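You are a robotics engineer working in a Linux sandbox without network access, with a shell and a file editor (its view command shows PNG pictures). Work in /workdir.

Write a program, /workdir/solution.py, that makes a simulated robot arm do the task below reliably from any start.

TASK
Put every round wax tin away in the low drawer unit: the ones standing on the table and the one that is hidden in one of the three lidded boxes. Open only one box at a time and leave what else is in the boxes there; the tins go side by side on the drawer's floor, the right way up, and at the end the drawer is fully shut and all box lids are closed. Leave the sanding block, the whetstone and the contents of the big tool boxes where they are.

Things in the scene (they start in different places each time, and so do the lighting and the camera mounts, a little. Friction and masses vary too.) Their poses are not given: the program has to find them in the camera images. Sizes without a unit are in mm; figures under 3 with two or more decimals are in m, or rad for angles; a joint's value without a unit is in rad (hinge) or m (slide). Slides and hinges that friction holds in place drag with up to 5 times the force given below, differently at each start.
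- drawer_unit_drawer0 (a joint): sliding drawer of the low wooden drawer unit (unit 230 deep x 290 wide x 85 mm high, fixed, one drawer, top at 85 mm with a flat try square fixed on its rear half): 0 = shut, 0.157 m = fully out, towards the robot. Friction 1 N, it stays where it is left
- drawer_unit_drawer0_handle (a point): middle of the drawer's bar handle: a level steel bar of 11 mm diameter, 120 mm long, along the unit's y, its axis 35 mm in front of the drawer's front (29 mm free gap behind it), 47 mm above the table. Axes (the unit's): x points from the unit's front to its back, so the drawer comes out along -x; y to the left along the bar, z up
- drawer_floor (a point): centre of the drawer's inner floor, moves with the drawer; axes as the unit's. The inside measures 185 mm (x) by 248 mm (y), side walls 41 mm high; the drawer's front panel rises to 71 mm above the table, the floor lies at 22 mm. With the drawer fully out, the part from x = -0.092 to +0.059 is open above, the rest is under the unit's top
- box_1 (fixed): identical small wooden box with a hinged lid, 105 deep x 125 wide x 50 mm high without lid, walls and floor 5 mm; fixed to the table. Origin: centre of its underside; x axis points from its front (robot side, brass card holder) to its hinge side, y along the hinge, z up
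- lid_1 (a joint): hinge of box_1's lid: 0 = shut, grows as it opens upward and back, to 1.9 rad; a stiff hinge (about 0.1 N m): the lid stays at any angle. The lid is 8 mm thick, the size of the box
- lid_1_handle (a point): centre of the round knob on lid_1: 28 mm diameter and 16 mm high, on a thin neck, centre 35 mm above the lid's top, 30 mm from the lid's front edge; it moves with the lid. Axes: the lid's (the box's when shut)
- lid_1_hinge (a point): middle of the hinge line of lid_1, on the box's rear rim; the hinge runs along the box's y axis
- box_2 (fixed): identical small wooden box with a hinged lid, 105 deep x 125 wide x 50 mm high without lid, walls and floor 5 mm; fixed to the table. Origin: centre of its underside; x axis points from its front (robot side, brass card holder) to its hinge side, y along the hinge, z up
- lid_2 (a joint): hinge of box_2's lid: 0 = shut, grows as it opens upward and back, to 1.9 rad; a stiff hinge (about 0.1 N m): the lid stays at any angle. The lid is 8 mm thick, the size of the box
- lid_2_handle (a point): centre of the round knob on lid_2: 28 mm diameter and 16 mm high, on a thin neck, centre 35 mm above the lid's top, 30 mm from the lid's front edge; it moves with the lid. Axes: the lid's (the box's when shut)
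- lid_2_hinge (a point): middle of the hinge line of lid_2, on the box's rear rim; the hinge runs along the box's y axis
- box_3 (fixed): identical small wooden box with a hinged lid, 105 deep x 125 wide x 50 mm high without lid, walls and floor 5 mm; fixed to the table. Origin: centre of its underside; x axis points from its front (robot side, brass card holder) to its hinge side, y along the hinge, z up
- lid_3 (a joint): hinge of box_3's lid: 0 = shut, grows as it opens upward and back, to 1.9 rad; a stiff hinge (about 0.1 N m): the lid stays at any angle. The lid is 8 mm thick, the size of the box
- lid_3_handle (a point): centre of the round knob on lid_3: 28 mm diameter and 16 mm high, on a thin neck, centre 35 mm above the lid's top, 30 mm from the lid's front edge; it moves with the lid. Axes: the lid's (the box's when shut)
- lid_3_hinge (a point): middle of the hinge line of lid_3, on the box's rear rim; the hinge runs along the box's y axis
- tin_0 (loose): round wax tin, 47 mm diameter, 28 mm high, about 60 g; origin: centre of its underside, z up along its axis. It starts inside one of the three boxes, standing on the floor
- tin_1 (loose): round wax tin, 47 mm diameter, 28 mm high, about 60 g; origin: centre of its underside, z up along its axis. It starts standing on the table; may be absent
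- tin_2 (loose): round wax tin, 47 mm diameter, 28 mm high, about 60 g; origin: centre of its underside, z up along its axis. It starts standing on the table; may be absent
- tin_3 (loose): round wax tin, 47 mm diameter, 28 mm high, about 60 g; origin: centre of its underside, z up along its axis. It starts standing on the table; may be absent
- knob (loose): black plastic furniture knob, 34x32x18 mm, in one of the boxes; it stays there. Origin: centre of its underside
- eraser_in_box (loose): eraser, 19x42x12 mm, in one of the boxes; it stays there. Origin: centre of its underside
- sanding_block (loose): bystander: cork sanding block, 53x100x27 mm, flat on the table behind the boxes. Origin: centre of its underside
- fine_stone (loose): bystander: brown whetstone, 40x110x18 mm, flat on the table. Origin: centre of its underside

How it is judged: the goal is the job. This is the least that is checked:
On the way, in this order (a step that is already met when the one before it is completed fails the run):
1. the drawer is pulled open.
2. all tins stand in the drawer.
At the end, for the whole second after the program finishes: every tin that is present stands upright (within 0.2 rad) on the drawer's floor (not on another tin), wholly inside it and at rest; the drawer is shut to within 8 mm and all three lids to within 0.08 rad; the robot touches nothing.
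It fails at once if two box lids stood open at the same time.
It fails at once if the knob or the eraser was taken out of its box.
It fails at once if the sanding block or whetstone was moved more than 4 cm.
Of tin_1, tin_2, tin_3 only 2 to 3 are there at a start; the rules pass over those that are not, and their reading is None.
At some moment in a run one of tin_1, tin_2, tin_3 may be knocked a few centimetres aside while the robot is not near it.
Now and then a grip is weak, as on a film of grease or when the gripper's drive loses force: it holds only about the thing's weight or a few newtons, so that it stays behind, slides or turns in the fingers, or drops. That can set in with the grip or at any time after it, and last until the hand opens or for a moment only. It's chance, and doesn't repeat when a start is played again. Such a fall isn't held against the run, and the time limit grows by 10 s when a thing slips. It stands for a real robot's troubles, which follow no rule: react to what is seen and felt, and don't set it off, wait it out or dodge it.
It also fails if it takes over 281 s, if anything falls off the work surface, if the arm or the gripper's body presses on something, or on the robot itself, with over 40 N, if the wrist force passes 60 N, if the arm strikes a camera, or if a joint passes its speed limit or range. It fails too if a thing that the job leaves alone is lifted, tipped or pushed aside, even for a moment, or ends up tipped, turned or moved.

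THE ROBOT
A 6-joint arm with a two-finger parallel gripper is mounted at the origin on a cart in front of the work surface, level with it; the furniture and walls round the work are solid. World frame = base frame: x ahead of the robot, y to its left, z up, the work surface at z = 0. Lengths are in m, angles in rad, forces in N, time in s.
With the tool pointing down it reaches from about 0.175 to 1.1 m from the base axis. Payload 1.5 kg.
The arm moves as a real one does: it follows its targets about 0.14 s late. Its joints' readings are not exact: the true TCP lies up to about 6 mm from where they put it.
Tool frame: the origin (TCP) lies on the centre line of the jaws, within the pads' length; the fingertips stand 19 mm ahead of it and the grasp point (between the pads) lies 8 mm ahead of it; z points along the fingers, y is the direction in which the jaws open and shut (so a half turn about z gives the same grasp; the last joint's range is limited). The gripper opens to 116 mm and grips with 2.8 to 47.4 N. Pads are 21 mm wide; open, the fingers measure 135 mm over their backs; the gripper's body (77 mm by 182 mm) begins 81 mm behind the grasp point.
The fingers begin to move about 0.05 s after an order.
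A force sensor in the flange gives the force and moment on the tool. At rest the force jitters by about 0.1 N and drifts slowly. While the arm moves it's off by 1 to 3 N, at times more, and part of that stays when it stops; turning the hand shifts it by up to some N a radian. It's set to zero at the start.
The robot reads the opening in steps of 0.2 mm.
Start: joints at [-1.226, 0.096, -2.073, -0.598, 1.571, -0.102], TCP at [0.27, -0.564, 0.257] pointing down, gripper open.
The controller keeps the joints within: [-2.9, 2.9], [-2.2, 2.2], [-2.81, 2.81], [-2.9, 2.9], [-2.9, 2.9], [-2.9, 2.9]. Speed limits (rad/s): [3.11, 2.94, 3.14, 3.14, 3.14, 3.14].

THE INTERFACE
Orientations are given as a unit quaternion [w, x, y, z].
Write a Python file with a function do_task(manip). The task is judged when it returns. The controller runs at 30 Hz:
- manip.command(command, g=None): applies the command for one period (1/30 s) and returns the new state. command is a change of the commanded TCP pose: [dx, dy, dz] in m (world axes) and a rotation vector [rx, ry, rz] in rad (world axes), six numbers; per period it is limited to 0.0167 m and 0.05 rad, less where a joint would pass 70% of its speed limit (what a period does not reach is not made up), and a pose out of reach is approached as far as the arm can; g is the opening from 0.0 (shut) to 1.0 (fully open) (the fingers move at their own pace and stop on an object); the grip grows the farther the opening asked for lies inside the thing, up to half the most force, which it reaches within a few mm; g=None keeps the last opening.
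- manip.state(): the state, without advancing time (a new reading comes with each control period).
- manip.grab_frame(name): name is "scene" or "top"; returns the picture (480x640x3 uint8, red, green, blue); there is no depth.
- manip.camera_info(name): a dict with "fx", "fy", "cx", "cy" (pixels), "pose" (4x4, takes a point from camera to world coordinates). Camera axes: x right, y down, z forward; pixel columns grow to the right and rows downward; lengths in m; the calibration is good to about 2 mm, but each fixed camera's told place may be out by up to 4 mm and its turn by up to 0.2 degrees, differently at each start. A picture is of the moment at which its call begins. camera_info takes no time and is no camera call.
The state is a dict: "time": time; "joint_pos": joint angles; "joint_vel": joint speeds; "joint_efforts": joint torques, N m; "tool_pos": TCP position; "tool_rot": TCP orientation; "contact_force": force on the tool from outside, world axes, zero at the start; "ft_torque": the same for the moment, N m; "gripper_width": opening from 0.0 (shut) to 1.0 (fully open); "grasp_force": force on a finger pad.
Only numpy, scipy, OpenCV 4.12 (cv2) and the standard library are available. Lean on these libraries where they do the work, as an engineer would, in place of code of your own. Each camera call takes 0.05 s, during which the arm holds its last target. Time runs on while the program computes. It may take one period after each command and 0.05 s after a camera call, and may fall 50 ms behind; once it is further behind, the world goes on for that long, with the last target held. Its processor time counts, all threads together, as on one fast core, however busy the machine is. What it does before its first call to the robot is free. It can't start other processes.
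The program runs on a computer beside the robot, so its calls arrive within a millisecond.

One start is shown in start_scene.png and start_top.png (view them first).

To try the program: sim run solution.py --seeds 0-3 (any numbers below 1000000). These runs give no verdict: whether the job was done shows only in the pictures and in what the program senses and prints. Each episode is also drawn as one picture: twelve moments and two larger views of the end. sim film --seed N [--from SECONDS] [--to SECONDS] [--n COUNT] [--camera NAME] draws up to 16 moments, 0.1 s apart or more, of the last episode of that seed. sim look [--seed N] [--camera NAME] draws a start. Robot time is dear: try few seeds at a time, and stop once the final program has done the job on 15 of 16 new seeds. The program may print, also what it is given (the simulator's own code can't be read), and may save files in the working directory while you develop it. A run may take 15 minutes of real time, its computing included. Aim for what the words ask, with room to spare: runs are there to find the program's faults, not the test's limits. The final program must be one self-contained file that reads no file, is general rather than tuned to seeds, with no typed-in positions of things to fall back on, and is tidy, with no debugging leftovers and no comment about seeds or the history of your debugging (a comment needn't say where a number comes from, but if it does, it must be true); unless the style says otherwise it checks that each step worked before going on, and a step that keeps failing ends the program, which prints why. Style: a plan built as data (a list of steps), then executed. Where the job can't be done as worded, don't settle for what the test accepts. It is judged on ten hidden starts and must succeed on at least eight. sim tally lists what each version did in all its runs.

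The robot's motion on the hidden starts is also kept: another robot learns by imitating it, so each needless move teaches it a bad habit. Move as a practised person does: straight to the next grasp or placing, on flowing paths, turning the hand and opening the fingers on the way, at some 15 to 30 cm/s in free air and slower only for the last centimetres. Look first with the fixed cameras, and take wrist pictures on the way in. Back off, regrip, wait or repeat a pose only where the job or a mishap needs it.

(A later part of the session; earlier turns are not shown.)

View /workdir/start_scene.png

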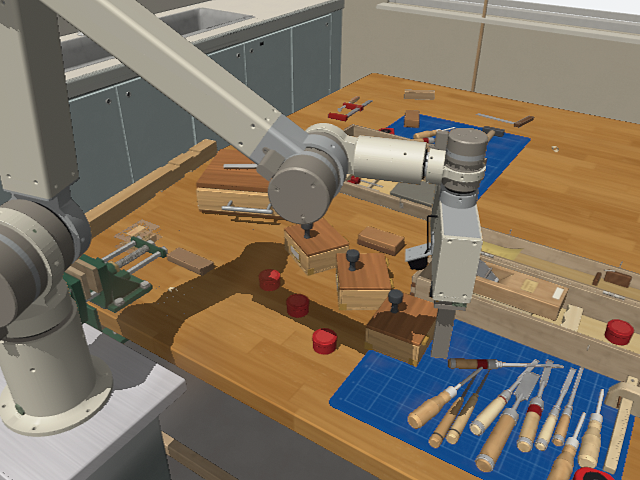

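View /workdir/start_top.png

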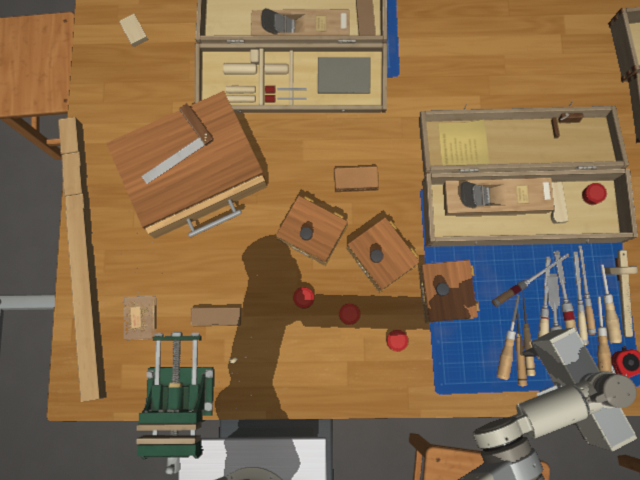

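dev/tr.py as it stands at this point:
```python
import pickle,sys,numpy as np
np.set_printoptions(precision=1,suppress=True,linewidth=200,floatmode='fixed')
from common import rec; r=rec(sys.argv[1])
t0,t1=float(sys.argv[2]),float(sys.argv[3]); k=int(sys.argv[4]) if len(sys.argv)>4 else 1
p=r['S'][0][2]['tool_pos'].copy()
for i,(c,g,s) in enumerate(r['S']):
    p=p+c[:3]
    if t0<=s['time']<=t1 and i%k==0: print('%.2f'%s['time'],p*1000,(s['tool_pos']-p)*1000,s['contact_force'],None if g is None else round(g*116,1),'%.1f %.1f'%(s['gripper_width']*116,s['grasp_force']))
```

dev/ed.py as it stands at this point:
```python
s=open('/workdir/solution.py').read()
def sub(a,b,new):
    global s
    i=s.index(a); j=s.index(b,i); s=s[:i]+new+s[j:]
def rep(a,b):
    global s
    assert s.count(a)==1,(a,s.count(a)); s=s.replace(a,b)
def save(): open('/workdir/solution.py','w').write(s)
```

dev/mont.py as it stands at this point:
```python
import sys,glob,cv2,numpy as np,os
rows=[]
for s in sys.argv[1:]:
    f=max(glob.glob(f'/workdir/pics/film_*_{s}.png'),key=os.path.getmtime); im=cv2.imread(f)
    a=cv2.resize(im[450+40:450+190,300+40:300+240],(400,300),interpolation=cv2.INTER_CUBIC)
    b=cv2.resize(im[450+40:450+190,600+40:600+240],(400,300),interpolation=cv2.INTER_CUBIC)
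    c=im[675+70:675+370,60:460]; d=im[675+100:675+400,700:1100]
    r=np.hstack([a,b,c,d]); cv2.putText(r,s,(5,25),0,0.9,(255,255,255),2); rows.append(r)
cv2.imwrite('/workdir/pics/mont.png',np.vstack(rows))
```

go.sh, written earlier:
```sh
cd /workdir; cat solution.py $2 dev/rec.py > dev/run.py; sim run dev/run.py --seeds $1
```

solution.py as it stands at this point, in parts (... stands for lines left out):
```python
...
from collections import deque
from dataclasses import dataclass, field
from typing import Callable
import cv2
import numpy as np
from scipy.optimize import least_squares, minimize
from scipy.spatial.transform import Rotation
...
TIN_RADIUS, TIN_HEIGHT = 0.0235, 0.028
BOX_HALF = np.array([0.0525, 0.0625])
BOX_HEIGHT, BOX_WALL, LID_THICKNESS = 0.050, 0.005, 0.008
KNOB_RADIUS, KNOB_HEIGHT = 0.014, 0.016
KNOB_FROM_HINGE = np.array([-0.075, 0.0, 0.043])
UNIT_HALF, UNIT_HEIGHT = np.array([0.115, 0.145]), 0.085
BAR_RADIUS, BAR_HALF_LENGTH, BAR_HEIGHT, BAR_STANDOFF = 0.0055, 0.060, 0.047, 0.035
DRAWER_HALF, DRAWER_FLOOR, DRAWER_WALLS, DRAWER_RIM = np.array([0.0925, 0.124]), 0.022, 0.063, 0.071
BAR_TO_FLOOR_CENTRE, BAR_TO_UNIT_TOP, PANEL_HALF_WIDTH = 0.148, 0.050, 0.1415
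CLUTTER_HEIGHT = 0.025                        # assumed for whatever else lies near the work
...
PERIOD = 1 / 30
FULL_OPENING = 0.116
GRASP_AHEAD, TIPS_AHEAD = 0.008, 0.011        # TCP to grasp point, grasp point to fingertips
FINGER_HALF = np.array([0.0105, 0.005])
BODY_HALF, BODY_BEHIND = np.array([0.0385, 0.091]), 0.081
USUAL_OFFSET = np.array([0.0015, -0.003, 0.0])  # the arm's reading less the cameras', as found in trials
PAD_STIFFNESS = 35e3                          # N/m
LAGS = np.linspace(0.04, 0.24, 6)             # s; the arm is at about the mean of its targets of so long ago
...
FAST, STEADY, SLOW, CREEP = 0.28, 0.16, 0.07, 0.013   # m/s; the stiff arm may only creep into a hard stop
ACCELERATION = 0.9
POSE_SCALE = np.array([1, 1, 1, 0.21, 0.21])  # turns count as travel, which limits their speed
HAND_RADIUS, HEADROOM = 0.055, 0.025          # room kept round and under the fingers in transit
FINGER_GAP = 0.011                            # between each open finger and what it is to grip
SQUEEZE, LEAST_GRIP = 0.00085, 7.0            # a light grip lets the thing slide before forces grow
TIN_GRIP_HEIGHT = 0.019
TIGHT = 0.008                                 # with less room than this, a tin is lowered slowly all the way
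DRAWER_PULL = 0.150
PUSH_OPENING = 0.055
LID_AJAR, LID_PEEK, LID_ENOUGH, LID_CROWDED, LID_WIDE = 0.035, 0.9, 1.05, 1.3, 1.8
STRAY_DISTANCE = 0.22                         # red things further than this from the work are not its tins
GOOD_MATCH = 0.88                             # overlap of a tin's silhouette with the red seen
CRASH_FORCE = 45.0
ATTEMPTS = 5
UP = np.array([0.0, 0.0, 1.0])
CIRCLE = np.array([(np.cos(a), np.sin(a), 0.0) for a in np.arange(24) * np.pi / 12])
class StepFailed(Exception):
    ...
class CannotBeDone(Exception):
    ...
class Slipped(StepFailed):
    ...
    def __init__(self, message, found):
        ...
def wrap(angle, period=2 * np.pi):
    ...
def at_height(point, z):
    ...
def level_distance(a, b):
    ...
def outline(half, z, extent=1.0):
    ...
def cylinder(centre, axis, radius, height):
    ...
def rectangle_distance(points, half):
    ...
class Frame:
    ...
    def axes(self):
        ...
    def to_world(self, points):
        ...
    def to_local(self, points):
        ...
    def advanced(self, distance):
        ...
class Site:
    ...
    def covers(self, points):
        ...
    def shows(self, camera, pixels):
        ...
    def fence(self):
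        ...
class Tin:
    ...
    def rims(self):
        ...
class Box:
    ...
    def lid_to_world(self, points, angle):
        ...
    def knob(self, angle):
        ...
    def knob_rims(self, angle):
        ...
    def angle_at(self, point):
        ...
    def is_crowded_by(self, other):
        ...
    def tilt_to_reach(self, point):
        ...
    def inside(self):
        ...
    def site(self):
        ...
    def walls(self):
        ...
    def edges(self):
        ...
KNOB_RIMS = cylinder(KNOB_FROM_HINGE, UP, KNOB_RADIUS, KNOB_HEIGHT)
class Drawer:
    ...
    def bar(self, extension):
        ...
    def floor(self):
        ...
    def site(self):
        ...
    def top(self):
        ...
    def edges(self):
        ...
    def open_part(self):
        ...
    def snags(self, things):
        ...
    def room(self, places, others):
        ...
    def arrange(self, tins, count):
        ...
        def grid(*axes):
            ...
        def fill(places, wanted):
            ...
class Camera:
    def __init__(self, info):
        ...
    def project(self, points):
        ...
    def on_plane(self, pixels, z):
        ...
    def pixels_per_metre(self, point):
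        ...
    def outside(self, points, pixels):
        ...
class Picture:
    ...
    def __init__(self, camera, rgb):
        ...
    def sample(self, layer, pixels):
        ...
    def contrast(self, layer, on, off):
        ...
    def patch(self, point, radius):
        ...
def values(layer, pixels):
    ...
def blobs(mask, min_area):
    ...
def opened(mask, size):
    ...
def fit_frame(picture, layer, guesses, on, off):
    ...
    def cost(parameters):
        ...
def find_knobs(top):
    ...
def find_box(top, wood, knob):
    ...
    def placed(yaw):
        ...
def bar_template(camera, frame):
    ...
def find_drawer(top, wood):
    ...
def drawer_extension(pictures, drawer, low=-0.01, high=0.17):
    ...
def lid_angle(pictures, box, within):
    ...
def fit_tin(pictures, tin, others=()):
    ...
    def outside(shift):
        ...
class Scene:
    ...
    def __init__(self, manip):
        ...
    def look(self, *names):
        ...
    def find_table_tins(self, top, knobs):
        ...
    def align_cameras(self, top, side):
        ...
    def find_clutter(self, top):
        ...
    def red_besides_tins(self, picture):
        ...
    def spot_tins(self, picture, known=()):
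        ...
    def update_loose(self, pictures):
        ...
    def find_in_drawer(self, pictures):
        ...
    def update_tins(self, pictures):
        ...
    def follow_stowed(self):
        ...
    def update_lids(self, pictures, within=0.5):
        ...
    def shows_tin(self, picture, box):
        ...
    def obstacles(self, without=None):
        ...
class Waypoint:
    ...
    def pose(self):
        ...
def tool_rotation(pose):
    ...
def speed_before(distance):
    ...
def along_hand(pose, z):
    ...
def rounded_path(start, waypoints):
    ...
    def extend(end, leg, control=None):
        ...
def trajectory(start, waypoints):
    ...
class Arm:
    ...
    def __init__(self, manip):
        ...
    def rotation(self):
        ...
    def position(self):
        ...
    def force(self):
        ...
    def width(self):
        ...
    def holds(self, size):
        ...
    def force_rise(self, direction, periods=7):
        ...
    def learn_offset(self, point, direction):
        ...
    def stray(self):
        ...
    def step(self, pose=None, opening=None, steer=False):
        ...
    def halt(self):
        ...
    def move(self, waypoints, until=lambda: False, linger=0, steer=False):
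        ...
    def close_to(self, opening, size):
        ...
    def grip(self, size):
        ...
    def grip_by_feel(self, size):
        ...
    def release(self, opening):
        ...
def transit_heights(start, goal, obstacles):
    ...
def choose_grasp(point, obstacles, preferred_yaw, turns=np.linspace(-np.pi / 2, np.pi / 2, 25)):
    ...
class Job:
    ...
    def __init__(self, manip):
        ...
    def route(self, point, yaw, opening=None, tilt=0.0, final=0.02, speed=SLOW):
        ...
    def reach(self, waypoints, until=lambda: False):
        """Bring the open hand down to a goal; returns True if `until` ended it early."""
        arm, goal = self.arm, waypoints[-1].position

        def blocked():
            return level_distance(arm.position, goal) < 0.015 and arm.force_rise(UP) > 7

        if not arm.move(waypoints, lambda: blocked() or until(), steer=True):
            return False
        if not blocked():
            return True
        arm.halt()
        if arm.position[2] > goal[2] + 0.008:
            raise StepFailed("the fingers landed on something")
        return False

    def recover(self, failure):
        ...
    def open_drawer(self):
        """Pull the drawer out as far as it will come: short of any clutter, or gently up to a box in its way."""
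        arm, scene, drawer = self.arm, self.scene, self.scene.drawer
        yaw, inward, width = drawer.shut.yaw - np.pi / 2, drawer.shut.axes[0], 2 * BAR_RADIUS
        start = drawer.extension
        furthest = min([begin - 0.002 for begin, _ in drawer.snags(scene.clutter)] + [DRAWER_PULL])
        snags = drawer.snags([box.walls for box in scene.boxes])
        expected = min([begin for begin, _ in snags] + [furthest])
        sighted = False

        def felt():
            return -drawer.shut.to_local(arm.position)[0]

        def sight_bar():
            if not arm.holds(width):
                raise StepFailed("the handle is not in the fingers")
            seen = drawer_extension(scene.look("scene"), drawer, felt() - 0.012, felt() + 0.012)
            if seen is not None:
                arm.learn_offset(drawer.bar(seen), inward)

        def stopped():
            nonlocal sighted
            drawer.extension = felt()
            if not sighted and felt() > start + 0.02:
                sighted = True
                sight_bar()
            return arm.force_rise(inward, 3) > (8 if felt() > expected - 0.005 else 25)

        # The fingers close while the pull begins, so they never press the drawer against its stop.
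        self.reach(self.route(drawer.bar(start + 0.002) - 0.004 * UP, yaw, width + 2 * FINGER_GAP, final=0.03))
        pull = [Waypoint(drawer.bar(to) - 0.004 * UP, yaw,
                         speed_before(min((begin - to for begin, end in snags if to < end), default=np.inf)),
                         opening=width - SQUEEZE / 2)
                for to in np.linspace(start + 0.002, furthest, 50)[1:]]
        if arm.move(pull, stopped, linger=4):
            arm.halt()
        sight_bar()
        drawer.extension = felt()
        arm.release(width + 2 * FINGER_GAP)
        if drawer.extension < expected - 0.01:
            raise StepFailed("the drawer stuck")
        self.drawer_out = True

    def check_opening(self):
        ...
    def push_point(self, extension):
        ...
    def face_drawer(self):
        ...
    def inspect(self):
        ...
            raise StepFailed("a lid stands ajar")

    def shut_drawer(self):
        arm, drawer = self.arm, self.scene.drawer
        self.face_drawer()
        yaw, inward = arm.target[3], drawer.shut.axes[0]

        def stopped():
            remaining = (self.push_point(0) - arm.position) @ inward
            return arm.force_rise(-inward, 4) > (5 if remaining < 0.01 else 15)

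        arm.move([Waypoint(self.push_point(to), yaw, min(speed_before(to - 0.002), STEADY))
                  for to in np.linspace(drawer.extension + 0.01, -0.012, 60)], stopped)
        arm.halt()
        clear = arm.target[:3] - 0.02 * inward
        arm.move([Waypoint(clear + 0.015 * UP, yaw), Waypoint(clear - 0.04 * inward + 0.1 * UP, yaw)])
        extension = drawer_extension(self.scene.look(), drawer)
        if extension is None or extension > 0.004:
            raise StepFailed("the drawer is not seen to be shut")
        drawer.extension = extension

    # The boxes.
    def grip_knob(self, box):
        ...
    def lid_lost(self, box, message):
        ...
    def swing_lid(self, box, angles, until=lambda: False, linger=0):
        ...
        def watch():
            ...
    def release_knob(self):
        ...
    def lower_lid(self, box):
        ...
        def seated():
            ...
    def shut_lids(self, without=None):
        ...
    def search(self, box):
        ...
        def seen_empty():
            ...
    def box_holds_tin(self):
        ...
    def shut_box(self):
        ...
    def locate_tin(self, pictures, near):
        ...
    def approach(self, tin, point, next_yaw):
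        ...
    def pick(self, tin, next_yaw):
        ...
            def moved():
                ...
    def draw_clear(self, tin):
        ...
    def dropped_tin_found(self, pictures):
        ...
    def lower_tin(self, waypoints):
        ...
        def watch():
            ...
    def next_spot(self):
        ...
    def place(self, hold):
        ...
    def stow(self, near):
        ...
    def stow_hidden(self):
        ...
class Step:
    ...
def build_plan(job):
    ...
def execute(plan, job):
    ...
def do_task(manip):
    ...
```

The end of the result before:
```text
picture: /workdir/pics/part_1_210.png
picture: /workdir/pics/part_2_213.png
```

```bash
cd /workdir; bash dev/go.sh 210 dev/log.py | tee /tmp/o.txt | tail -14; n=$(grep -oP 'data/s\K\d+' /tmp/o.txt); t=$(grep 'inspect the work' /tmp/o.txt | awk '{print $1}'); python3 dev/tr.py $n $(python3 -c "print($t-0.2,$t+1.0)"); echo; python3 dev/tr.py $n $(python3 -c "print($t+5.3,$t+8.5)") 1; python3 dev/tr.py 86566 35.4 38 1
```

```text
     30.36 put tin 2 away: done
     30.36    lids [(0.0, 0.0, ''), (0.03, 0.0, ''), (0.0, 0.0, '')]
     30.36    grasp [ 0.428 -0.111  0.019] turn 0.00 open 0.069
     32.67    drawer [array([-28.,  -1.]), array([-31.,  62.])] fallen [] known [array([-30.,  63.]), array([-27.,   0.])]
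     32.96    spot [-0.028 -0.062 -1.571] room 15.3 ext 134.6 hold [ 0.243  0.    -0.598] tilt 0.00
     35.39 put tin 3 away: done
     37.12    drawer [array([-27., -63.]), array([-27.,  -1.]), array([-30.,  62.])] fallen [] known [array([-30.,  63.]), array([-27.,   0.]), array([-27., -62.])]
     37.12 inspect the work: done
     38.38 shut the drawer: attempt 1 failed, the drawer is not seen to be shut
     39.94    drawer [array([-33., -63.]), array([-34.,  -1.]), array([-36.,  61.])] fallen [] known [array([-46., -63.]), array([-46.,  -1.]), array([-49.,  62.])]
     44.71 shut the drawer: done
     44.71 all tins are put away
seed 210 drawn, picture: /workdir/pics/film_62_210.png
1 run
36.92 [437.3  29.2  63.2] [ 4.9  2.2 15.6] [ 0.4 -0.5 -0.0] 55.0 55.1 0.0
36.96 [437.5  29.3  60.9] [ 4.6  2.2 15.1] [-0.1 -0.3 -0.1] 55.0 55.1 0.0
36.99 [437.6  29.3  58.6] [ 4.6  2.2 15.0] [-0.4 -0.3 -0.2] 55.0 55.1 0.0
37.02 [437.6  29.3  56.3] [ 4.8  2.2 15.0] [ 0.3 -0.1 -0.1] 55.0 55.1 0.0
37.06 [437.5  29.3  54.0] [ 5.0  2.0 14.8] [0.4 0.2 0.3] 55.0 55.1 0.0
37.09 [437.5  29.3  52.7] [ 4.9  1.8 13.6] [ 0.2 -0.6  0.4] 55.0 55.1 0.0
37.12 [437.5  29.4  52.0] [ 4.4  1.5 11.5] [ 0.2 -0.3  0.6] 55.0 55.1 0.0
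37.21 [439.3  30.1  52.0] [0.7 0.2 5.2] [-0.1 -0.3 -0.5] 55.0 55.1 0.0
37.24 [441.4  30.9  52.0] [-2.2 -0.8  3.3] [-0.2 -0.5 -0.4] 55.0 55.1 0.0
37.27 [444.1  32.0  52.0] [-5.4 -1.9  2.1] [ 0.1 -0.2  0.1] 55.0 55.1 0.0
37.31 [447.6  33.3  52.0] [-9.3 -3.2  1.0] [ 0.3 -0.5  0.1] 55.0 55.1 0.0
37.34 [451.9  35.0  52.0] [-14.0  -4.8  -0.0] [-0.4 -0.4 -0.2] 55.0 55.1 0.0
37.38 [456.9  36.9  52.0] [-18.3  -6.7  -0.6] [-1.0 -0.6 -0.3] 55.0 55.1 0.0
37.41 [461.9  38.8  52.0] [-21.1  -8.2  -0.7] [-1.5 -1.1 -0.5] 55.0 55.1 0.0
37.44 [466.8  40.7  52.0] [-22.2  -9.4  -0.3] [-0.5 -1.7  0.1] 55.0 55.1 0.0
37.48 [471.8  42.6  52.0] [-22.3 -10.1   0.1] [-1.2 -1.2 -0.3] 55.0 55.1 0.0
37.51 [476.7  44.5  52.0] [-22.0 -10.4   0.4] [-0.7 -0.7 -0.7] 55.0 55.1 0.0
37.54 [481.7  46.4  52.0] [-21.6 -10.6   0.6] [-21.0  -7.0   6.0] 55.0 54.9 10.3
37.58 [474.5  42.9  52.2] [-9.2 -5.0  0.3] [-2.0 -1.7 -0.3] 55.0 55.1 0.4
37.61 [467.3  39.4  52.4] [2.8 0.2 0.3] [-1.1 -0.3 -1.9] 55.0 54.9 1.1
37.64 [460.1  35.8  52.6] [13.4  4.7  0.5] [-1.3  0.6 -2.5] 55.0 55.1 1.1
37.67 [459.7  35.7  52.9] [14.7  4.8  0.6] [ 1.0 -0.7  1.0] 55.0 55.1 0.0
37.71 [458.6  35.2  53.8] [14.7  5.0 -0.4] [1.3 0.1 0.2] 55.0 55.1 0.0
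37.74 [456.8  34.5  55.3] [13.9  5.1 -2.2] [ 1.2 -0.0 -0.3] 55.0 55.1 0.0
37.77 [454.3  33.6  57.6] [13.1  5.2 -4.6] [ 0.2 -0.1 -0.3] 55.0 55.1 0.0
37.81 [451.3  32.4  60.7] [12.6  5.4 -7.4] [ 0.5 -0.5  0.2] 55.0 55.1 0.0
37.84 [447.8  31.1  64.7] [ 12.8   5.7 -10.4] [ 0.1 -0.3 -1.1] 55.0 55.1 0.0
37.88 [444.1  29.6  69.8] [ 13.9   6.0 -13.5] [ 0.3 -0.7 -0.1] 55.0 55.1 0.0
37.91 [440.0  28.1  75.8] [ 14.9   6.3 -17.0] [ 0.1 -0.2 -0.8] 55.0 55.1 0.0
37.94 [435.8  26.5  83.0] [ 15.7   6.6 -21.1] [-0.5  0.2 -0.7] 55.0 55.1 0.0
37.98 [431.5  24.8  91.0] [ 16.4   6.9 -25.3] [ 0.5 -0.8 -0.8] 55.0 55.1 0.0
38.01 [427.6  23.3  99.3] [ 16.6   7.0 -28.7] [-0.0 -1.1 -0.8] 55.0 55.1 0.0
38.04 [423.8  21.8 107.7] [ 16.4   6.9 -31.3] [ 0.1 -1.2 -1.5] 55.0 55.1 0.0
38.08 [420.1  20.4 116.1] [ 16.2   6.7 -32.9] [ 0.1 -0.5 -0.8] 55.0 55.1 0.0
38.11 [416.8  19.1 123.7] [ 15.7   6.5 -33.1] [ 0.3 -0.7 -0.4] 55.0 55.1 0.0

42.44 [571.2  80.9  52.0] [-9.1 -7.0  2.2] [-3.5 -1.4  1.3] 55.0 54.9 1.6
42.48 [572.8  81.5  52.0] [-7.5 -6.3  2.1] [-2.6 -2.1  2.2] 55.0 54.9 1.6
42.51 [574.3  82.1  52.0] [-6.1 -5.6  2.1] [-2.9 -2.9  2.0] 55.0 54.9 1.6
42.54 [575.5  82.5  52.0] [-5.0 -4.9  2.0] [-2.5 -3.4  1.6] 55.0 54.9 1.5
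42.58 [576.6  83.0  52.0] [-4.2 -4.3  1.9] [-2.8 -3.3  1.3] 55.0 54.9 1.5
42.61 [577.4  83.3  52.0] [-3.6 -3.7  1.7] [-3.4 -3.2  1.6] 55.0 54.9 1.6
42.64 [578.1  83.6  52.0] [-3.2 -3.3  1.5] [-3.5 -3.3  2.2] 55.0 54.9 1.6
42.67 [578.8  83.8  52.0] [-2.9 -2.9  1.4] [-2.7 -3.0  2.2] 55.0 54.9 1.6
42.71 [579.3  84.0  52.0] [-2.6 -2.5  1.2] [-3.1 -3.5  2.0] 55.0 54.9 1.6
42.74 [579.7  84.2  52.0] [-2.3 -2.2  1.1] [-2.8 -3.4  1.8] 55.0 54.9 1.6
42.77 [580.1  84.3  52.0] [-2.0 -1.9  1.1] [-2.4 -3.2  1.6] 55.0 54.9 1.6
42.81 [580.5  84.5  52.0] [-1.9 -1.7  1.0] [-3.1 -3.6  1.6] 55.0 54.9 1.6
42.84 [580.9  84.6  52.0] [-1.8 -1.6  1.0] [-2.8 -4.0  1.7] 55.0 54.9 1.6
42.88 [581.3  84.8  52.0] [-1.7 -1.5  1.0] [-2.4 -4.1  1.4] 55.0 54.9 1.6
42.91 [581.7  84.9  52.0] [-1.6 -1.4  1.0] [-3.0 -3.4  1.7] 55.0 54.9 1.6
42.94 [582.1  85.1  52.0] [-1.6 -1.4  0.9] [-2.9 -3.9  1.5] 55.0 54.9 1.6
42.98 [582.5  85.2  52.0] [-1.7 -1.4  0.9] [-2.5 -3.9  1.6] 55.0 54.9 1.6
43.01 [582.9  85.4  52.0] [-1.6 -1.3  0.9] [-2.6 -4.0  1.7] 55.0 54.9 1.6
43.04 [583.3  85.6  52.0] [-1.6 -1.3  0.9] [-2.7 -4.2  2.0] 55.0 54.9 1.6
43.08 [583.7  85.7  52.0] [-1.6 -1.3  0.9] [-2.6 -4.2  2.0] 55.0 54.9 1.6
43.11 [584.1  85.9  52.0] [-1.5 -1.3  0.9] [-2.7 -3.6  1.7] 55.0 54.9 1.6
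43.14 [584.5  86.0  52.0] [-1.5 -1.2  0.9] [-2.8 -3.8  1.1] 55.0 54.9 1.6
43.17 [584.9  86.2  52.0] [-1.6 -1.2  0.8] [-3.0 -3.8  1.8] 55.0 54.9 1.6
43.21 [585.3  86.3  52.0] [-1.5 -1.2  0.8] [-2.8 -4.1  1.8] 55.0 54.9 1.6
43.24 [585.7  86.5  52.0] [-1.5 -1.2  0.8] [-3.1 -3.8  1.6] 55.0 54.9 1.6
43.27 [586.1  86.6  52.0] [-1.5 -1.1  0.8] [-3.0 -3.9  2.2] 55.0 54.9 1.6
43.31 [586.5  86.8  52.0] [-1.5 -1.1  0.8] [-2.8 -3.7  2.3] 55.0 54.9 1.6
43.34 [586.9  86.9  52.0] [-1.5 -1.1  0.8] [-2.9 -3.7  1.7] 55.0 54.9 1.6
43.38 [587.3  87.1  52.0] [-1.5 -1.1  0.8] [-2.9 -3.7  1.5] 55.0 54.9 1.6
43.41 [587.8  87.3  52.0] [-1.4 -1.1  0.8] [-2.9 -4.0  1.6] 55.0 54.9 1.6
43.44 [588.2  87.4  52.0] [-1.5 -1.1  0.8] [-3.6 -4.5  2.2] 55.0 54.9 2.2
43.48 [588.6  87.6  52.0] [-1.6 -1.2  0.7] [-4.6 -5.2  2.8] 55.0 54.9 2.8
43.51 [589.0  87.7  52.0] [-1.8 -1.3  0.6] [-5.3 -5.6  3.4] 55.0 54.9 3.3
43.54 [589.4  87.9  52.0] [-2.0 -1.3  0.4] [-6.0 -6.2  4.3] 55.0 54.9 3.8
43.58 [589.8  88.0  52.0] [-2.3 -1.4  0.3] [-7.0 -6.7  4.9] 55.0 54.9 4.3
43.61 [590.2  88.2  52.0] [-2.5 -1.5  0.2] [-8.0 -7.3  5.8] 55.0 54.9 4.8
43.64 [590.6  88.3  52.0] [-2.7 -1.6  0.1] [-8.7 -7.5  5.9] 55.0 54.9 5.3
43.67 [591.0  88.5  52.0] [-2.9 -1.7 -0.0] [-9.8 -7.9  6.5] 55.0 54.9 5.8
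43.71 [591.4  88.7  52.0] [-3.1 -1.8 -0.2] [-10.8  -8.2   7.2] 55.0 54.9 6.3
43.74 [591.8  88.8  52.0] [-3.4 -1.8 -0.3] [-11.7  -8.5   8.0] 55.0 54.9 6.8
43.77 [592.2  89.0  52.0] [-3.6 -1.9 -0.4] [-12.6  -8.8   8.5] 55.0 54.9 7.3
43.81 [592.6  89.1  52.0] [-3.8 -2.0 -0.6] [-13.5  -9.4   9.3] 55.0 54.9 7.8
43.84 [593.0  89.3  52.0] [-4.0 -2.1 -0.7] [-14.6  -9.8   9.7] 55.0 54.9 8.2
43.88 [593.4  89.4  52.0] [-4.3 -2.1 -0.8] [-15.3 -10.0  10.5] 55.0 54.9 8.7
43.91 [593.6  89.5  52.0] [-4.3 -2.2 -0.9] [-16.3 -10.2  11.1] 55.0 54.9 9.2
43.94 [593.8  89.6  52.0] [-4.4 -2.2 -1.1] [-17.2 -10.8  11.4] 55.0 54.9 9.7
43.98 [589.4  87.4  50.9] [ 0.2  0.1 -0.1] [-17.4 -10.9  11.8] 55.0 54.9 10.2
44.01 [589.0  87.2  51.3] [ 0.7  0.3 -0.5] [-17.9 -11.2  12.4] 55.0 54.9 10.2
44.04 [587.9  86.8  52.1] [ 1.7  0.7 -1.4] [-17.7 -11.2  12.6] 55.0 54.9 10.3
44.08 [586.1  86.1  53.7] [ 3.6  1.4 -2.9] [-18.0 -11.1  12.4] 55.0 54.9 10.2
44.11 [583.6  85.2  55.9] [ 6.0  2.3 -5.2] [-17.2 -11.0  12.4] 55.0 54.9 10.1
44.14 [580.6  84.0  59.0] [ 8.6  3.5 -8.2] [-14.7 -10.8  11.3] 55.0 54.9 9.0
44.17 [577.2  82.7  63.1] [ 11.2   4.8 -11.6] [-10.4 -10.3   8.2] 55.0 54.9 6.8
44.21 [573.4  81.2  68.1] [ 13.7   6.1 -15.1] [-4.6 -8.8  1.9] 55.0 54.9 3.8
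44.24 [569.3  79.7  74.2] [ 16.0   7.7 -18.9] [-1.1 -0.3 -2.1] 55.0 54.9 0.7
44.27 [565.1  78.0  81.3] [ 17.9   9.3 -22.8] [-0.5  0.8 -0.3] 55.0 54.9 0.0
44.31 [560.9  76.4  89.4] [ 19.2  10.2 -26.7] [-0.4  0.1 -0.5] 55.0 55.1 0.0
44.34 [556.9  74.9  97.7] [ 19.7  10.7 -30.1] [-0.8 -0.5 -1.1] 55.0 55.1 0.0
44.38 [553.1  73.4 106.1] [ 19.5  10.9 -32.6] [-0.6  0.5 -0.9] 55.0 55.1 0.0
44.41 [549.5  72.0 114.4] [ 19.2  10.9 -34.1] [-0.9  1.2 -0.9] 55.0 55.1 0.0
44.44 [546.1  70.7 122.1] [ 18.7  10.7 -34.3] [-1.0  1.7  0.2] 55.0 55.1 0.0
44.48 [543.1  69.6 128.9] [ 17.9  10.3 -33.0] [-0.8  0.7  0.7] 55.0 55.1 0.0
44.51 [540.6  68.6 134.7] [ 17.0   9.9 -30.5] [-1.5 -0.2  0.9] 55.0 55.1 0.0
44.54 [538.4  67.7 139.7] [ 16.0   9.3 -27.2] [-0.9  0.0  1.0] 55.0 55.1 0.0
44.58 [536.6  67.1 143.7] [ 14.9   8.8 -23.3] [-0.5 -0.4  1.4] 55.0 55.1 0.0
44.61 [535.2  66.5 146.9] [ 13.8   8.1 -19.2] [-1.2 -0.9  1.5] 55.0 55.1 0.0
44.64 [534.2  66.1 149.1] [ 12.5   7.5 -15.0] [-0.9  0.2  1.0] 55.0 55.1 0.0
44.67 [533.7  65.9 150.3] [ 11.1   6.9 -10.7] [-0.8 -0.4  1.2] 55.0 55.1 0.0
44.71 [533.4  65.8 150.9] [ 9.7  6.3 -6.7] [-0.8 -0.9  1.0] 55.0 55.1 0.0
35.40 [470.5  51.9  52.0] [ 1.5 -0.8  9.6] [ 0.9 -0.5  0.8] 55.0 55.1 0.0
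35.48 [471.4  51.9  52.0] [-0.2 -0.7  4.0] [ 1.0 -1.0 -0.8] 55.0 55.1 0.0
35.52 [473.0  52.2  52.0] [-2.2 -1.0  2.5] [ 0.6 -0.8 -0.8] 55.0 55.1 0.0
35.55 [475.4  52.8  52.0] [-4.9 -1.6  1.4] [ 1.3 -0.8 -0.2] 55.0 55.1 0.0
35.58 [478.8  53.7  52.0] [-8.5 -2.4  0.6] [ 0.9 -0.4  0.3] 55.0 55.1 0.0
35.62 [483.0  55.0  52.0] [-13.2  -3.3  -0.2] [-0.0 -0.9  0.1] 55.0 55.1 0.0
35.65 [488.0  56.4  52.0] [-17.9  -4.2  -0.9] [-0.4 -0.5  0.2] 55.0 55.1 0.0
35.68 [493.1  57.9  52.0] [-21.2  -5.0  -1.0] [-1.7 -1.1  0.0] 55.0 55.1 0.0
35.72 [498.2  59.4  52.0] [-22.8  -5.5  -0.7] [-1.4 -1.5  0.2] 55.0 55.1 0.0
35.75 [503.2  60.9  52.0] [-23.3  -5.9  -0.3] [-0.3 -1.3  0.8] 55.0 55.1 0.0
35.78 [508.3  62.4  52.0] [-23.1  -6.2   0.0] [-0.6 -1.6  0.0] 55.0 55.1 0.0
35.82 [513.3  63.9  52.0] [-23.0  -6.5   0.0] [-8.9 -3.1  0.3] 55.0 55.1 4.6
35.85 [518.4  65.4  52.0] [-22.8  -6.5  -0.0] [-0.1 -0.7 -0.4] 55.0 55.1 0.3
35.88 [523.4  66.9  52.0] [-22.0  -6.5   0.4] [-0.8  0.3 -0.8] 55.0 55.1 0.8
35.92 [528.5  68.5  52.0] [-21.8  -6.5   0.4] [-3.3 -0.4 -1.0] 55.0 55.1 1.7
35.95 [533.5  70.0  52.0] [-21.8  -6.5   0.3] [-0.4 -0.2 -1.4] 55.0 55.1 0.6
35.98 [538.6  71.5  52.0] [-21.8  -6.5   0.3] [-1.3 -0.2 -0.8] 55.0 55.1 1.3
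36.02 [543.6  73.0  52.0] [-21.9  -6.4   0.2] [-1.5 -0.8 -0.3] 55.0 55.1 1.3
36.05 [548.7  74.5  52.0] [-21.9  -6.4   0.2] [-0.9 -0.9 -0.2] 55.0 55.1 0.9
36.08 [553.4  75.9  52.0] [-21.6  -6.3   0.2] [-2.2 -1.4 -0.3] 55.0 55.1 1.3
36.12 [557.4  77.1  52.0] [-20.6  -6.0   0.2] [-2.7 -1.3  0.0] 55.0 55.1 1.2
36.15 [560.8  78.1  52.0] [-19.0  -5.6   0.2] [-2.0 -1.2 -0.6] 55.0 55.1 1.0
36.18 [563.7  79.0  52.0] [-17.1  -5.0   0.3] [-1.7 -1.3 -0.9] 55.0 55.1 1.1
36.22 [566.2  79.7  52.0] [-15.0  -4.4   0.4] [-1.0 -0.2 -0.3] 55.0 55.1 0.9
36.25 [568.4  80.3  52.0] [-13.0  -3.9   0.4] [-1.0 -0.6 -0.3] 55.0 55.1 0.9
36.28 [570.2  80.9  52.0] [-11.1  -3.4   0.5] [-1.2  0.2  0.4] 55.0 55.1 0.9
36.32 [571.7  81.3  52.0] [-9.4 -2.9  0.5] [-0.9  0.5 -0.2] 55.0 55.1 0.9
36.35 [573.0  81.7  52.0] [-8.0 -2.5  0.6] [-1.8 -0.1 -1.1] 55.0 55.1 0.8
36.38 [574.1  82.1  52.0] [-6.8 -2.2  0.6] [-0.9  0.2 -0.5] 55.0 55.1 0.8
36.42 [575.0  82.3  52.0] [-5.8 -2.0  0.6] [-0.7  0.3 -0.4] 55.0 55.1 0.8
36.45 [575.9  82.6  52.0] [-5.0 -1.8  0.6] [-1.4  0.2 -0.2] 55.0 55.1 0.8
36.48 [576.6  82.8  52.0] [-4.4 -1.6  0.6] [-1.2  0.2 -0.8] 55.0 55.1 0.8
36.52 [577.1  82.9  52.0] [-3.8 -1.5  0.6] [-1.5  0.2 -0.8] 55.0 55.1 0.8
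36.55 [577.6  83.1  52.0] [-3.3 -1.3  0.6] [-1.4  0.2 -0.6] 55.0 55.1 0.8
36.58 [578.1  83.2  52.0] [-3.0 -1.3  0.7] [-0.9  0.4 -0.6] 55.0 55.1 0.8
36.62 [578.5  83.4  52.0] [-2.7 -1.2  0.7] [-1.4  0.1 -0.6] 55.0 55.1 0.8
36.65 [578.9  83.5  52.0] [-2.5 -1.2  0.7] [-1.1  0.2 -0.7] 55.0 55.1 0.8
36.68 [579.3  83.6  52.0] [-2.3 -1.2  0.7] [-1.6  0.3 -0.7] 55.0 55.1 0.9
36.72 [579.8  83.7  52.0] [-2.2 -1.1  0.7] [-1.5  0.4 -0.6] 55.0 55.1 0.9
36.75 [580.2  83.9  52.0] [-2.1 -1.1  0.7] [-1.3  0.4 -0.7] 55.0 55.1 0.9
36.78 [580.6  84.0  52.0] [-2.0 -1.1  0.7] [-1.5  0.7 -0.8] 55.0 55.1 0.9
36.82 [581.0  84.1  52.0] [-2.0 -1.1  0.7] [-1.5  0.7 -1.0] 55.0 55.1 0.9
36.85 [581.4  84.2  52.0] [-1.9 -1.1  0.7] [-1.6  0.7 -0.6] 55.0 55.1 0.9
36.88 [581.8  84.3  52.0] [-1.9 -1.1  0.7] [-1.7  0.6 -0.6] 55.0 55.1 0.9
36.92 [582.2  84.5  52.0] [-1.8 -1.1  0.8] [-1.5  0.3 -0.6] 55.0 55.1 0.9
36.95 [582.6  84.6  52.0] [-1.8 -1.1  0.8] [-1.6  0.4 -0.5] 55.0 55.1 0.9
36.98 [583.0  84.7  52.0] [-1.7 -1.0  0.8] [-1.2  0.2 -0.8] 55.0 55.1 0.9
37.02 [583.5  84.8  52.0] [-1.7 -1.0  0.8] [-1.2  0.4 -0.8] 55.0 55.1 0.8
37.05 [583.9  85.0  52.0] [-1.7 -1.0  0.7] [-2.3 -0.2 -0.4] 55.0 55.1 1.3
37.08 [584.3  85.1  52.0] [-1.8 -1.0  0.6] [-3.4 -0.1 -0.5] 55.0 55.1 1.8
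37.12 [584.7  85.2  52.0] [-2.1 -1.0  0.5] [-4.3 -0.4 -0.1] 55.0 55.1 2.1
37.15 [585.1  85.3  52.0] [-2.3 -1.0  0.3] [-4.8 -0.7  0.4] 55.0 55.1 2.6
37.18 [585.5  85.4  52.0] [-2.5 -1.0  0.2] [-5.5 -0.8  1.2] 55.0 55.1 3.1
37.22 [585.9  85.6  52.0] [-2.7 -1.1  0.1] [-6.8 -1.3  1.5] 55.0 54.9 3.6
37.25 [586.3  85.7  52.0] [-2.9 -1.1 -0.1] [-7.5 -1.2  2.3] 55.0 54.9 4.0
37.28 [586.7  85.8  52.0] [-3.1 -1.1 -0.2] [-8.8 -1.8  3.3] 55.0 54.9 4.5
37.32 [587.1  85.9  52.0] [-3.4 -1.2 -0.3] [-9.6 -2.4  3.5] 55.0 54.9 5.1
37.35 [587.6  86.1  52.0] [-3.6 -1.2 -0.5] [-10.6  -2.8   4.3] 55.0 54.9 5.5
37.38 [588.0  86.2  52.0] [-3.8 -1.3 -0.6] [-11.5  -2.9   4.5] 55.0 54.9 6.0
37.42 [588.4  86.3  52.0] [-4.1 -1.3 -0.7] [-12.4  -3.5   5.2] 55.0 54.9 6.5
37.45 [588.8  86.4  52.0] [-4.3 -1.3 -0.9] [-13.1  -3.6   5.7] 55.0 54.9 7.0
37.48 [589.2  86.5  52.0] [-4.5 -1.4 -1.0] [-13.6  -3.9   6.2] 55.0 54.9 7.5
37.52 [589.6  86.7  52.0] [-4.8 -1.4 -1.1] [-14.9  -4.4   6.8] 55.0 54.9 8.0
37.55 [590.0  86.8  52.0] [-5.0 -1.5 -1.2] [-15.6  -4.6   7.6] 55.0 54.9 8.4
37.58 [590.4  86.9  52.0] [-5.2 -1.5 -1.4] [-16.8  -5.3   8.1] 55.0 54.9 8.9
37.62 [590.8  87.0  52.0] [-5.4 -1.6 -1.5] [-17.7  -5.8   8.5] 55.0 54.9 9.4
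37.65 [591.2  87.2  52.0] [-5.7 -1.6 -1.6] [-18.3  -5.9   9.0] 55.0 54.9 9.9
37.68 [591.7  87.3  52.0] [-5.9 -1.7 -1.8] [-19.4  -6.0   9.8] 55.0 54.9 10.4
37.72 [591.9  87.4  52.0] [-6.0 -1.7 -1.9] [-20.3  -6.2  10.1] 55.0 54.9 10.9
37.75 [592.2  87.4  52.0] [-6.0 -1.7 -2.0] [-21.1  -6.5  10.8] 55.0 54.9 11.4
37.78 [586.0  85.8  50.0] [ 0.2  0.1 -0.1] [-21.9  -6.8  11.2] 55.0 54.9 11.8
37.82 [585.6  85.6  50.3] [ 0.7  0.2 -0.6] [-21.9  -7.0  11.7] 55.0 54.9 11.7
37.85 [584.5  85.3  51.2] [ 1.8  0.5 -1.4] [-21.9  -7.0  11.7] 55.0 54.9 11.8
37.88 [582.6  84.7  52.7] [ 3.7  1.1 -3.0] [-21.7  -7.0  11.5] 55.0 54.9 11.8
37.92 [580.1  84.0  55.0] [ 5.9  1.9 -5.4] [-19.5  -6.8  12.4] 55.0 54.9 10.9
37.95 [577.0  83.1  58.1] [ 8.2  2.7 -8.6] [-15.6  -6.6  12.3] 55.0 54.9 9.1
37.98 [573.5  82.0  62.1] [ 10.8   3.7 -12.0] [-11.0  -6.8   9.1] 55.0 54.9 6.7
```

```bash
cd /workdir/dev; python3 - <<'EOF'
from ed import *
sub('''        def stopped():
            remaining = (self.push_point(0)''','''        arm.halt()
        clear = arm.target''','''        def stopped():
            if (self.push_point(0) - arm.position) @ inward < 0.01:
                return arm.force_rise(-inward) > 4.5
            return min(arm.force_rise(-inward), (arm.forces[0] - arm.forces[-2]) @ inward) > 15

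        # The bar is met slowly, so that the tins are not jolted.
        arm.move([Waypoint(self.push_point(to), yaw,
                           min(speed_before(to - 0.002), SLOW if to > drawer.extension - 0.006 else STEADY))
                  for to in np.linspace(drawer.extension + 0.01, -0.012, 60)], stopped)
''')
rep('''            return min(arm.force_rise(-inward), (arm.forces[0] - arm.forces[-2]) @ inward) > 15
''','''            return all((arm.forces[0] - arm.forces[k]) @ inward > 15 for k in (-1, -2))   # a jam, not a bump
''')
save()
EOF
cd ..; sim run solution.py --seeds 214-219 | grep -vE ': done$'; python3 dev/mont.py 214 215 216 217 218 219
```

```text
seed 214: ran (41.05 s, 0.05 s of it while the program computed)
  peaks (forces smoothed over 0.04 s; joint_speed as a share of its limit): {'wrist_N': 33.4, 'joint_speed': 0.35}
  printed:
    all tins are put away
seed 215: ran (46.73 s)
  peaks (forces smoothed over 0.04 s; joint_speed as a share of its limit): {'wrist_N': 30.51, 'joint_speed': 0.38}
  printed:
    all tins are put away
seed 216: ran (51.66 s, 0.06 s of it while the program computed)
  peaks (forces smoothed over 0.04 s; joint_speed as a share of its limit): {'wrist_N': 34.65, 'joint_speed': 0.37}
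  printed:
    all tins are put away
seed 217: ran (52.13 s, 0.1 s of it while the program computed)
  peaks (forces smoothed over 0.04 s; joint_speed as a share of its limit): {'wrist_N': 31.01, 'joint_speed': 0.38}
  printed:
    all tins are put away
seed 218: ran (42.67 s, 0.07 s of it while the program computed)
  peaks (forces smoothed over 0.04 s; joint_speed as a share of its limit): {'wrist_N': 28.82, 'joint_speed': 0.36}
  printed:
    all tins are put away
seed 219: stopped at 27.01 s: the force at the wrist passed 60 N (27.01 s, 0.07 s of it while the program computed)
  peaks (forces smoothed over 0.04 s; joint_speed as a share of its limit): {'wrist_N': 61.58, 'joint_speed': 0.37}
  printed:
seed 214 drawn, picture: /workdir/pics/film_68_214.png
seed 215 drawn, picture: /workdir/pics/film_68_215.png
seed 216 drawn, picture: /workdir/pics/film_68_216.png
seed 217 drawn, picture: /workdir/pics/film_68_217.png
seed 218 drawn, picture: /workdir/pics/film_68_218.png
seed 219 drawn, picture: /workdir/pics/film_68_219.png
6 run
```

View /workdir/pics/film_68_219.png

View /workdir/pics/mont.png

```bash
cd /workdir; bash dev/go.sh 219 dev/log.py | tee /tmp/o.txt
```

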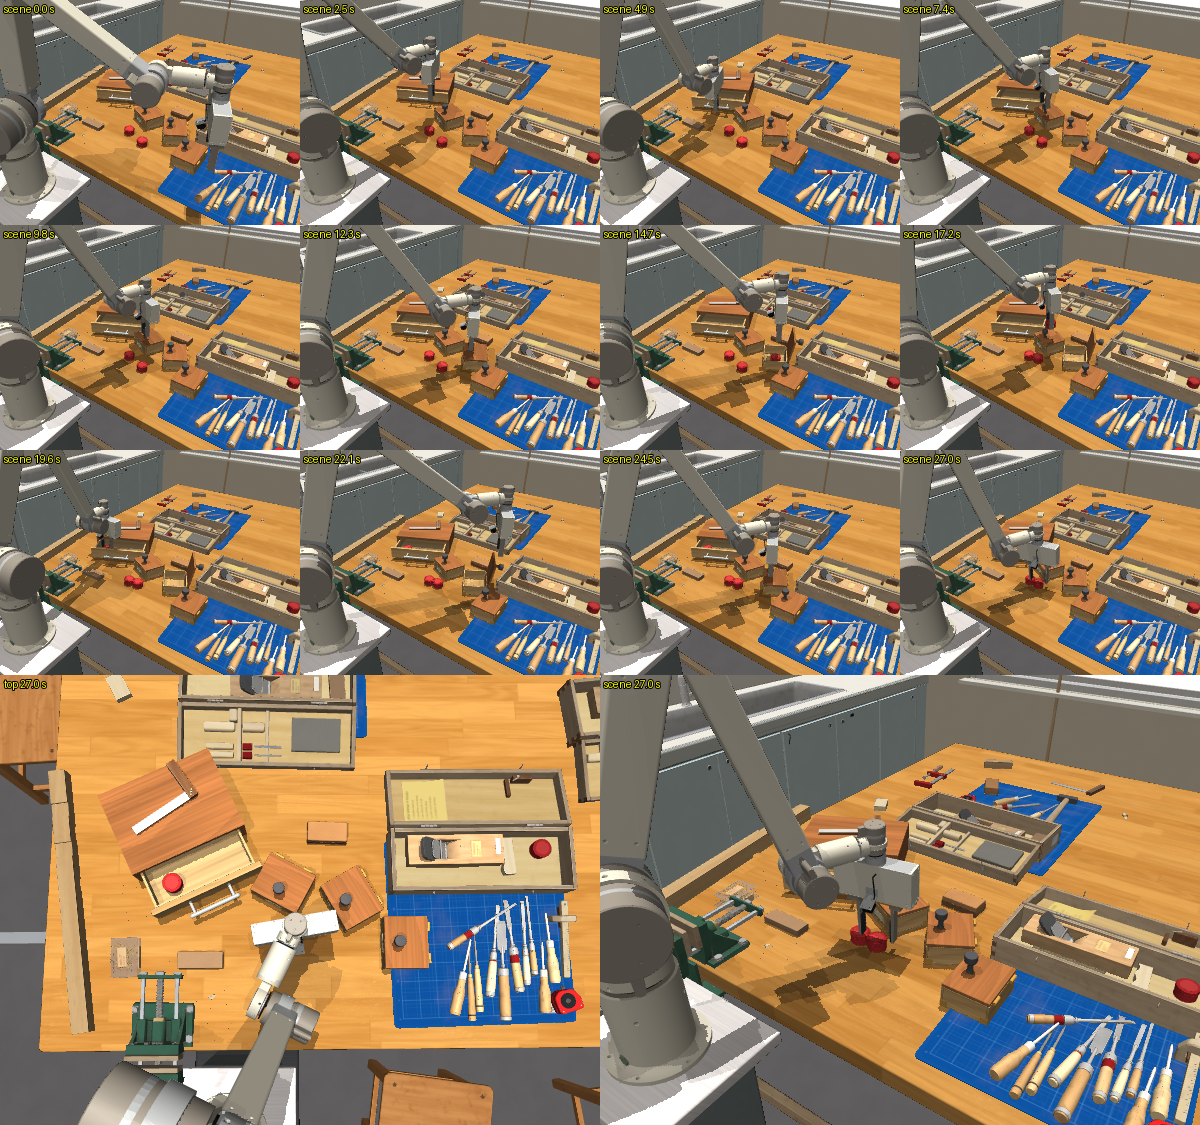

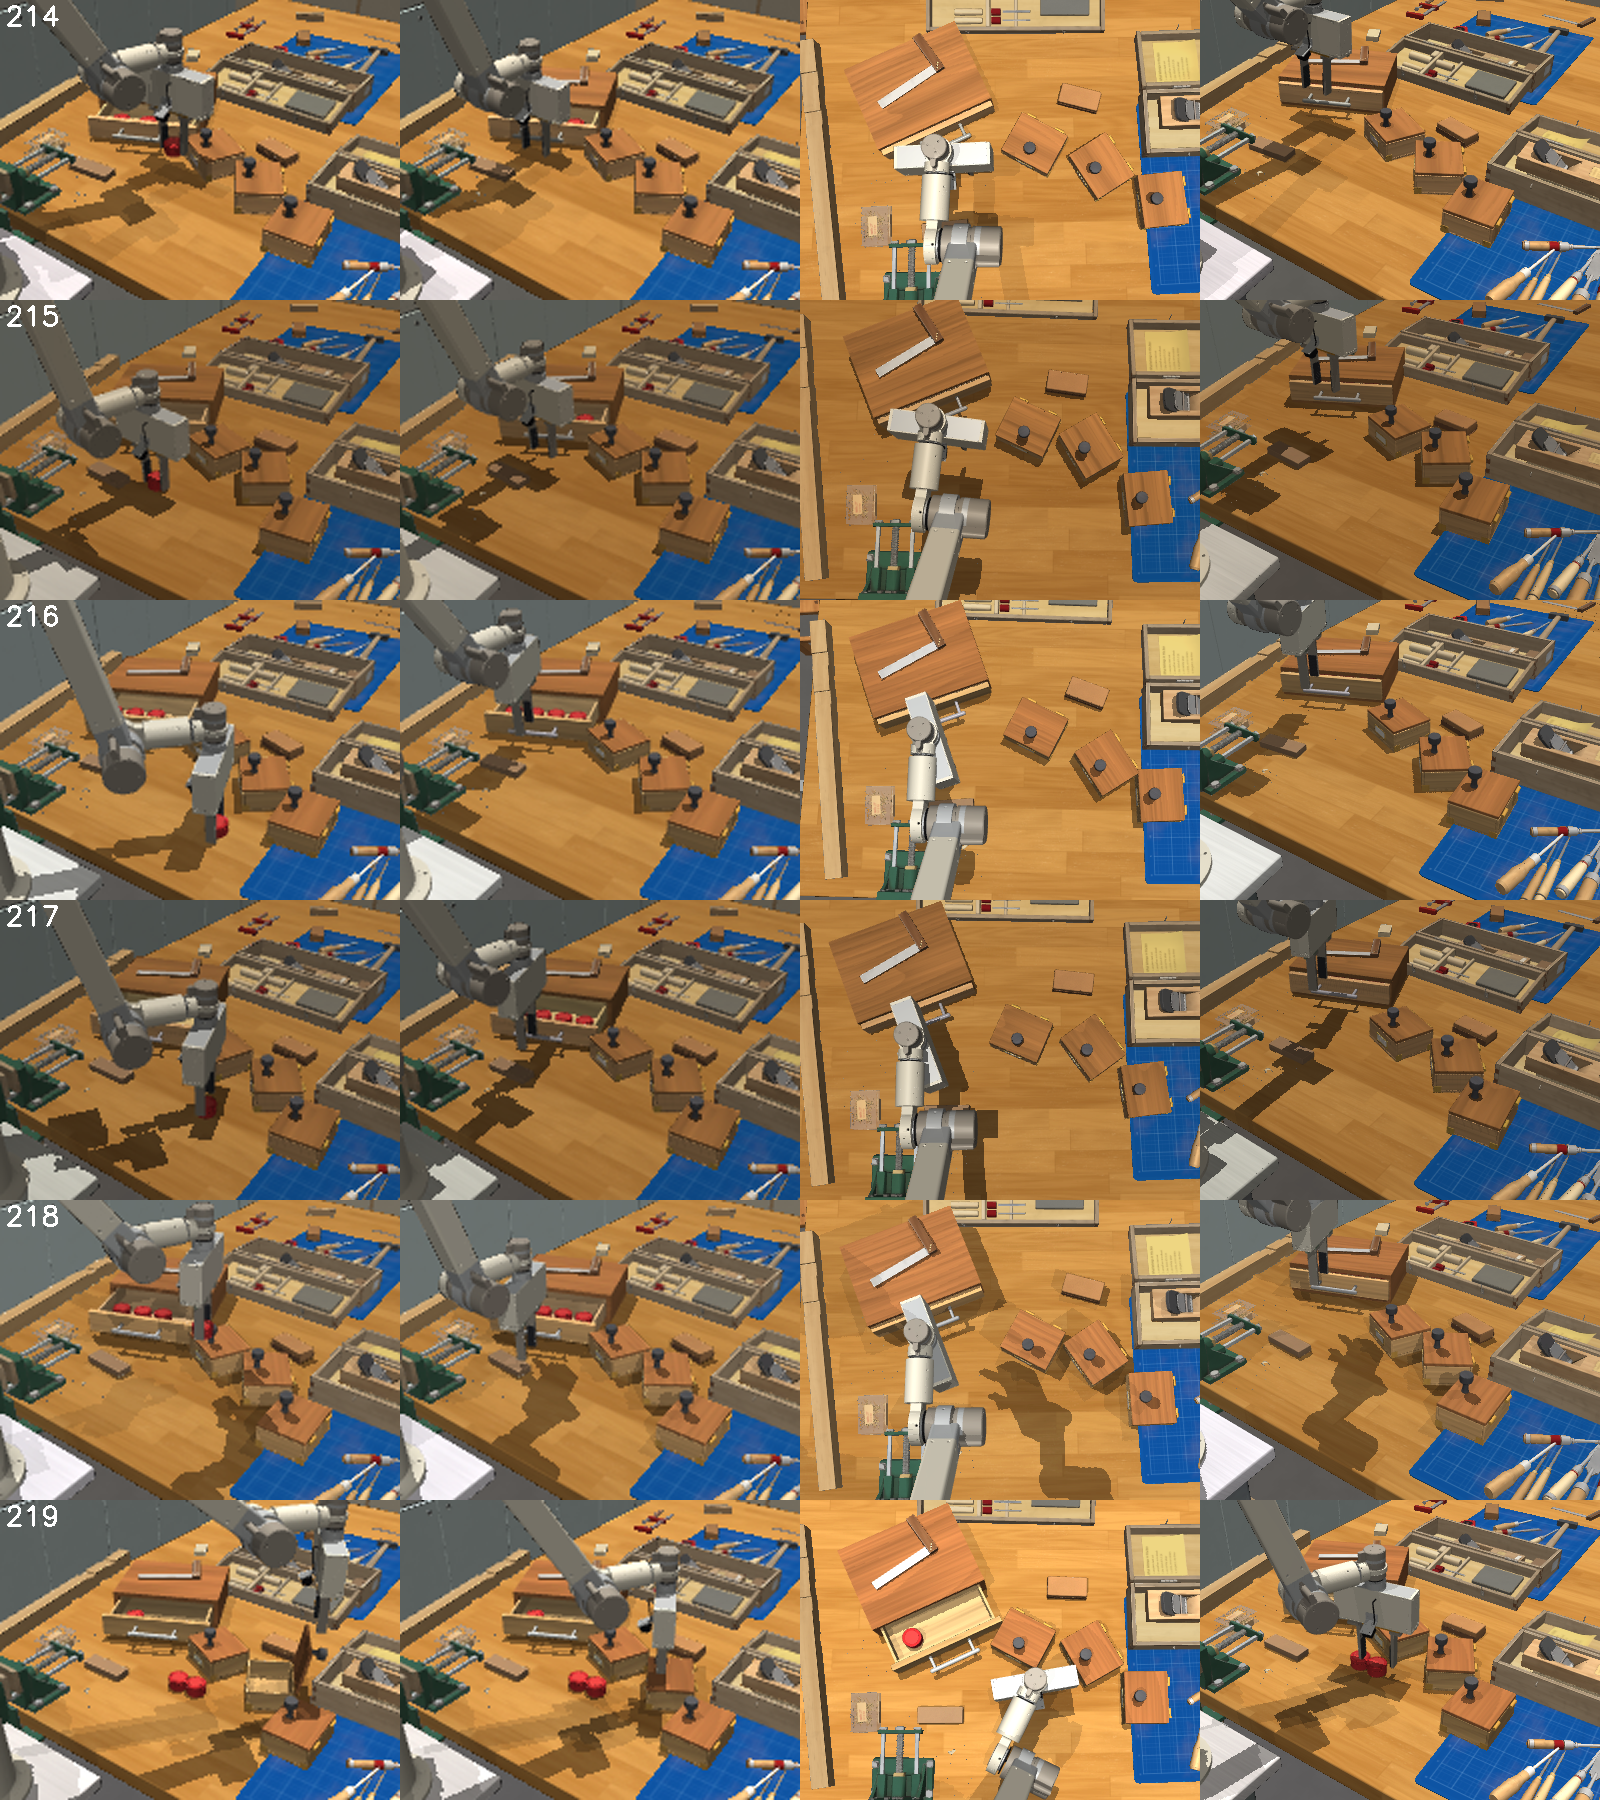

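```text
seed 219: stopped at 26.87 s: the force at the wrist passed 60 N (26.87 s)
  peaks (forces smoothed over 0.04 s; joint_speed as a share of its limit): {'wrist_N': 61.57, 'joint_speed': 0.37}
  printed:
      0.00 /workdir/data/s01234.pkl
      0.00    snags [[86.962 99.174]]
      4.07    resid 5.0 offset [ 5.583 -1.109  0.   ]
      5.45    resid 0.0 offset [ 5.583 -1.109  0.   ]
      5.63    ext 91.7
      5.63 open the drawer: done
      5.63 check the opening: done
      7.82    resid -2.2 offset [ 5.924 -3.421  0.   ]
      9.93 search box 1: done
     11.92    resid -1.3 offset [ 4.754 -3.439  0.   ]
     13.37 search box 2: done
     13.37    lids [(0.0, 0.0, ''), (1.76, 1.83, ''), (0.0, 0.0, '')]
     13.37    grasp [ 0.55  -0.3    0.024] turn 0.00 open 0.069
     15.73    spot [-0.049  0.072 -0.524] room 15.0 ext 91.7 hold [3.281 0.    1.028] tilt 0.00
     19.23 put the hidden tin away: done
     19.23    lids [(0.0, 0.0, ''), (1.83, 1.74, ''), (0.0, 0.0, '')]
     24.55 shut the box: done
     24.55    grasp [ 0.461 -0.154  0.019] turn 0.26 open 0.069
seed 219 drawn, picture: /workdir/pics/film_69_219.png
1 run
```

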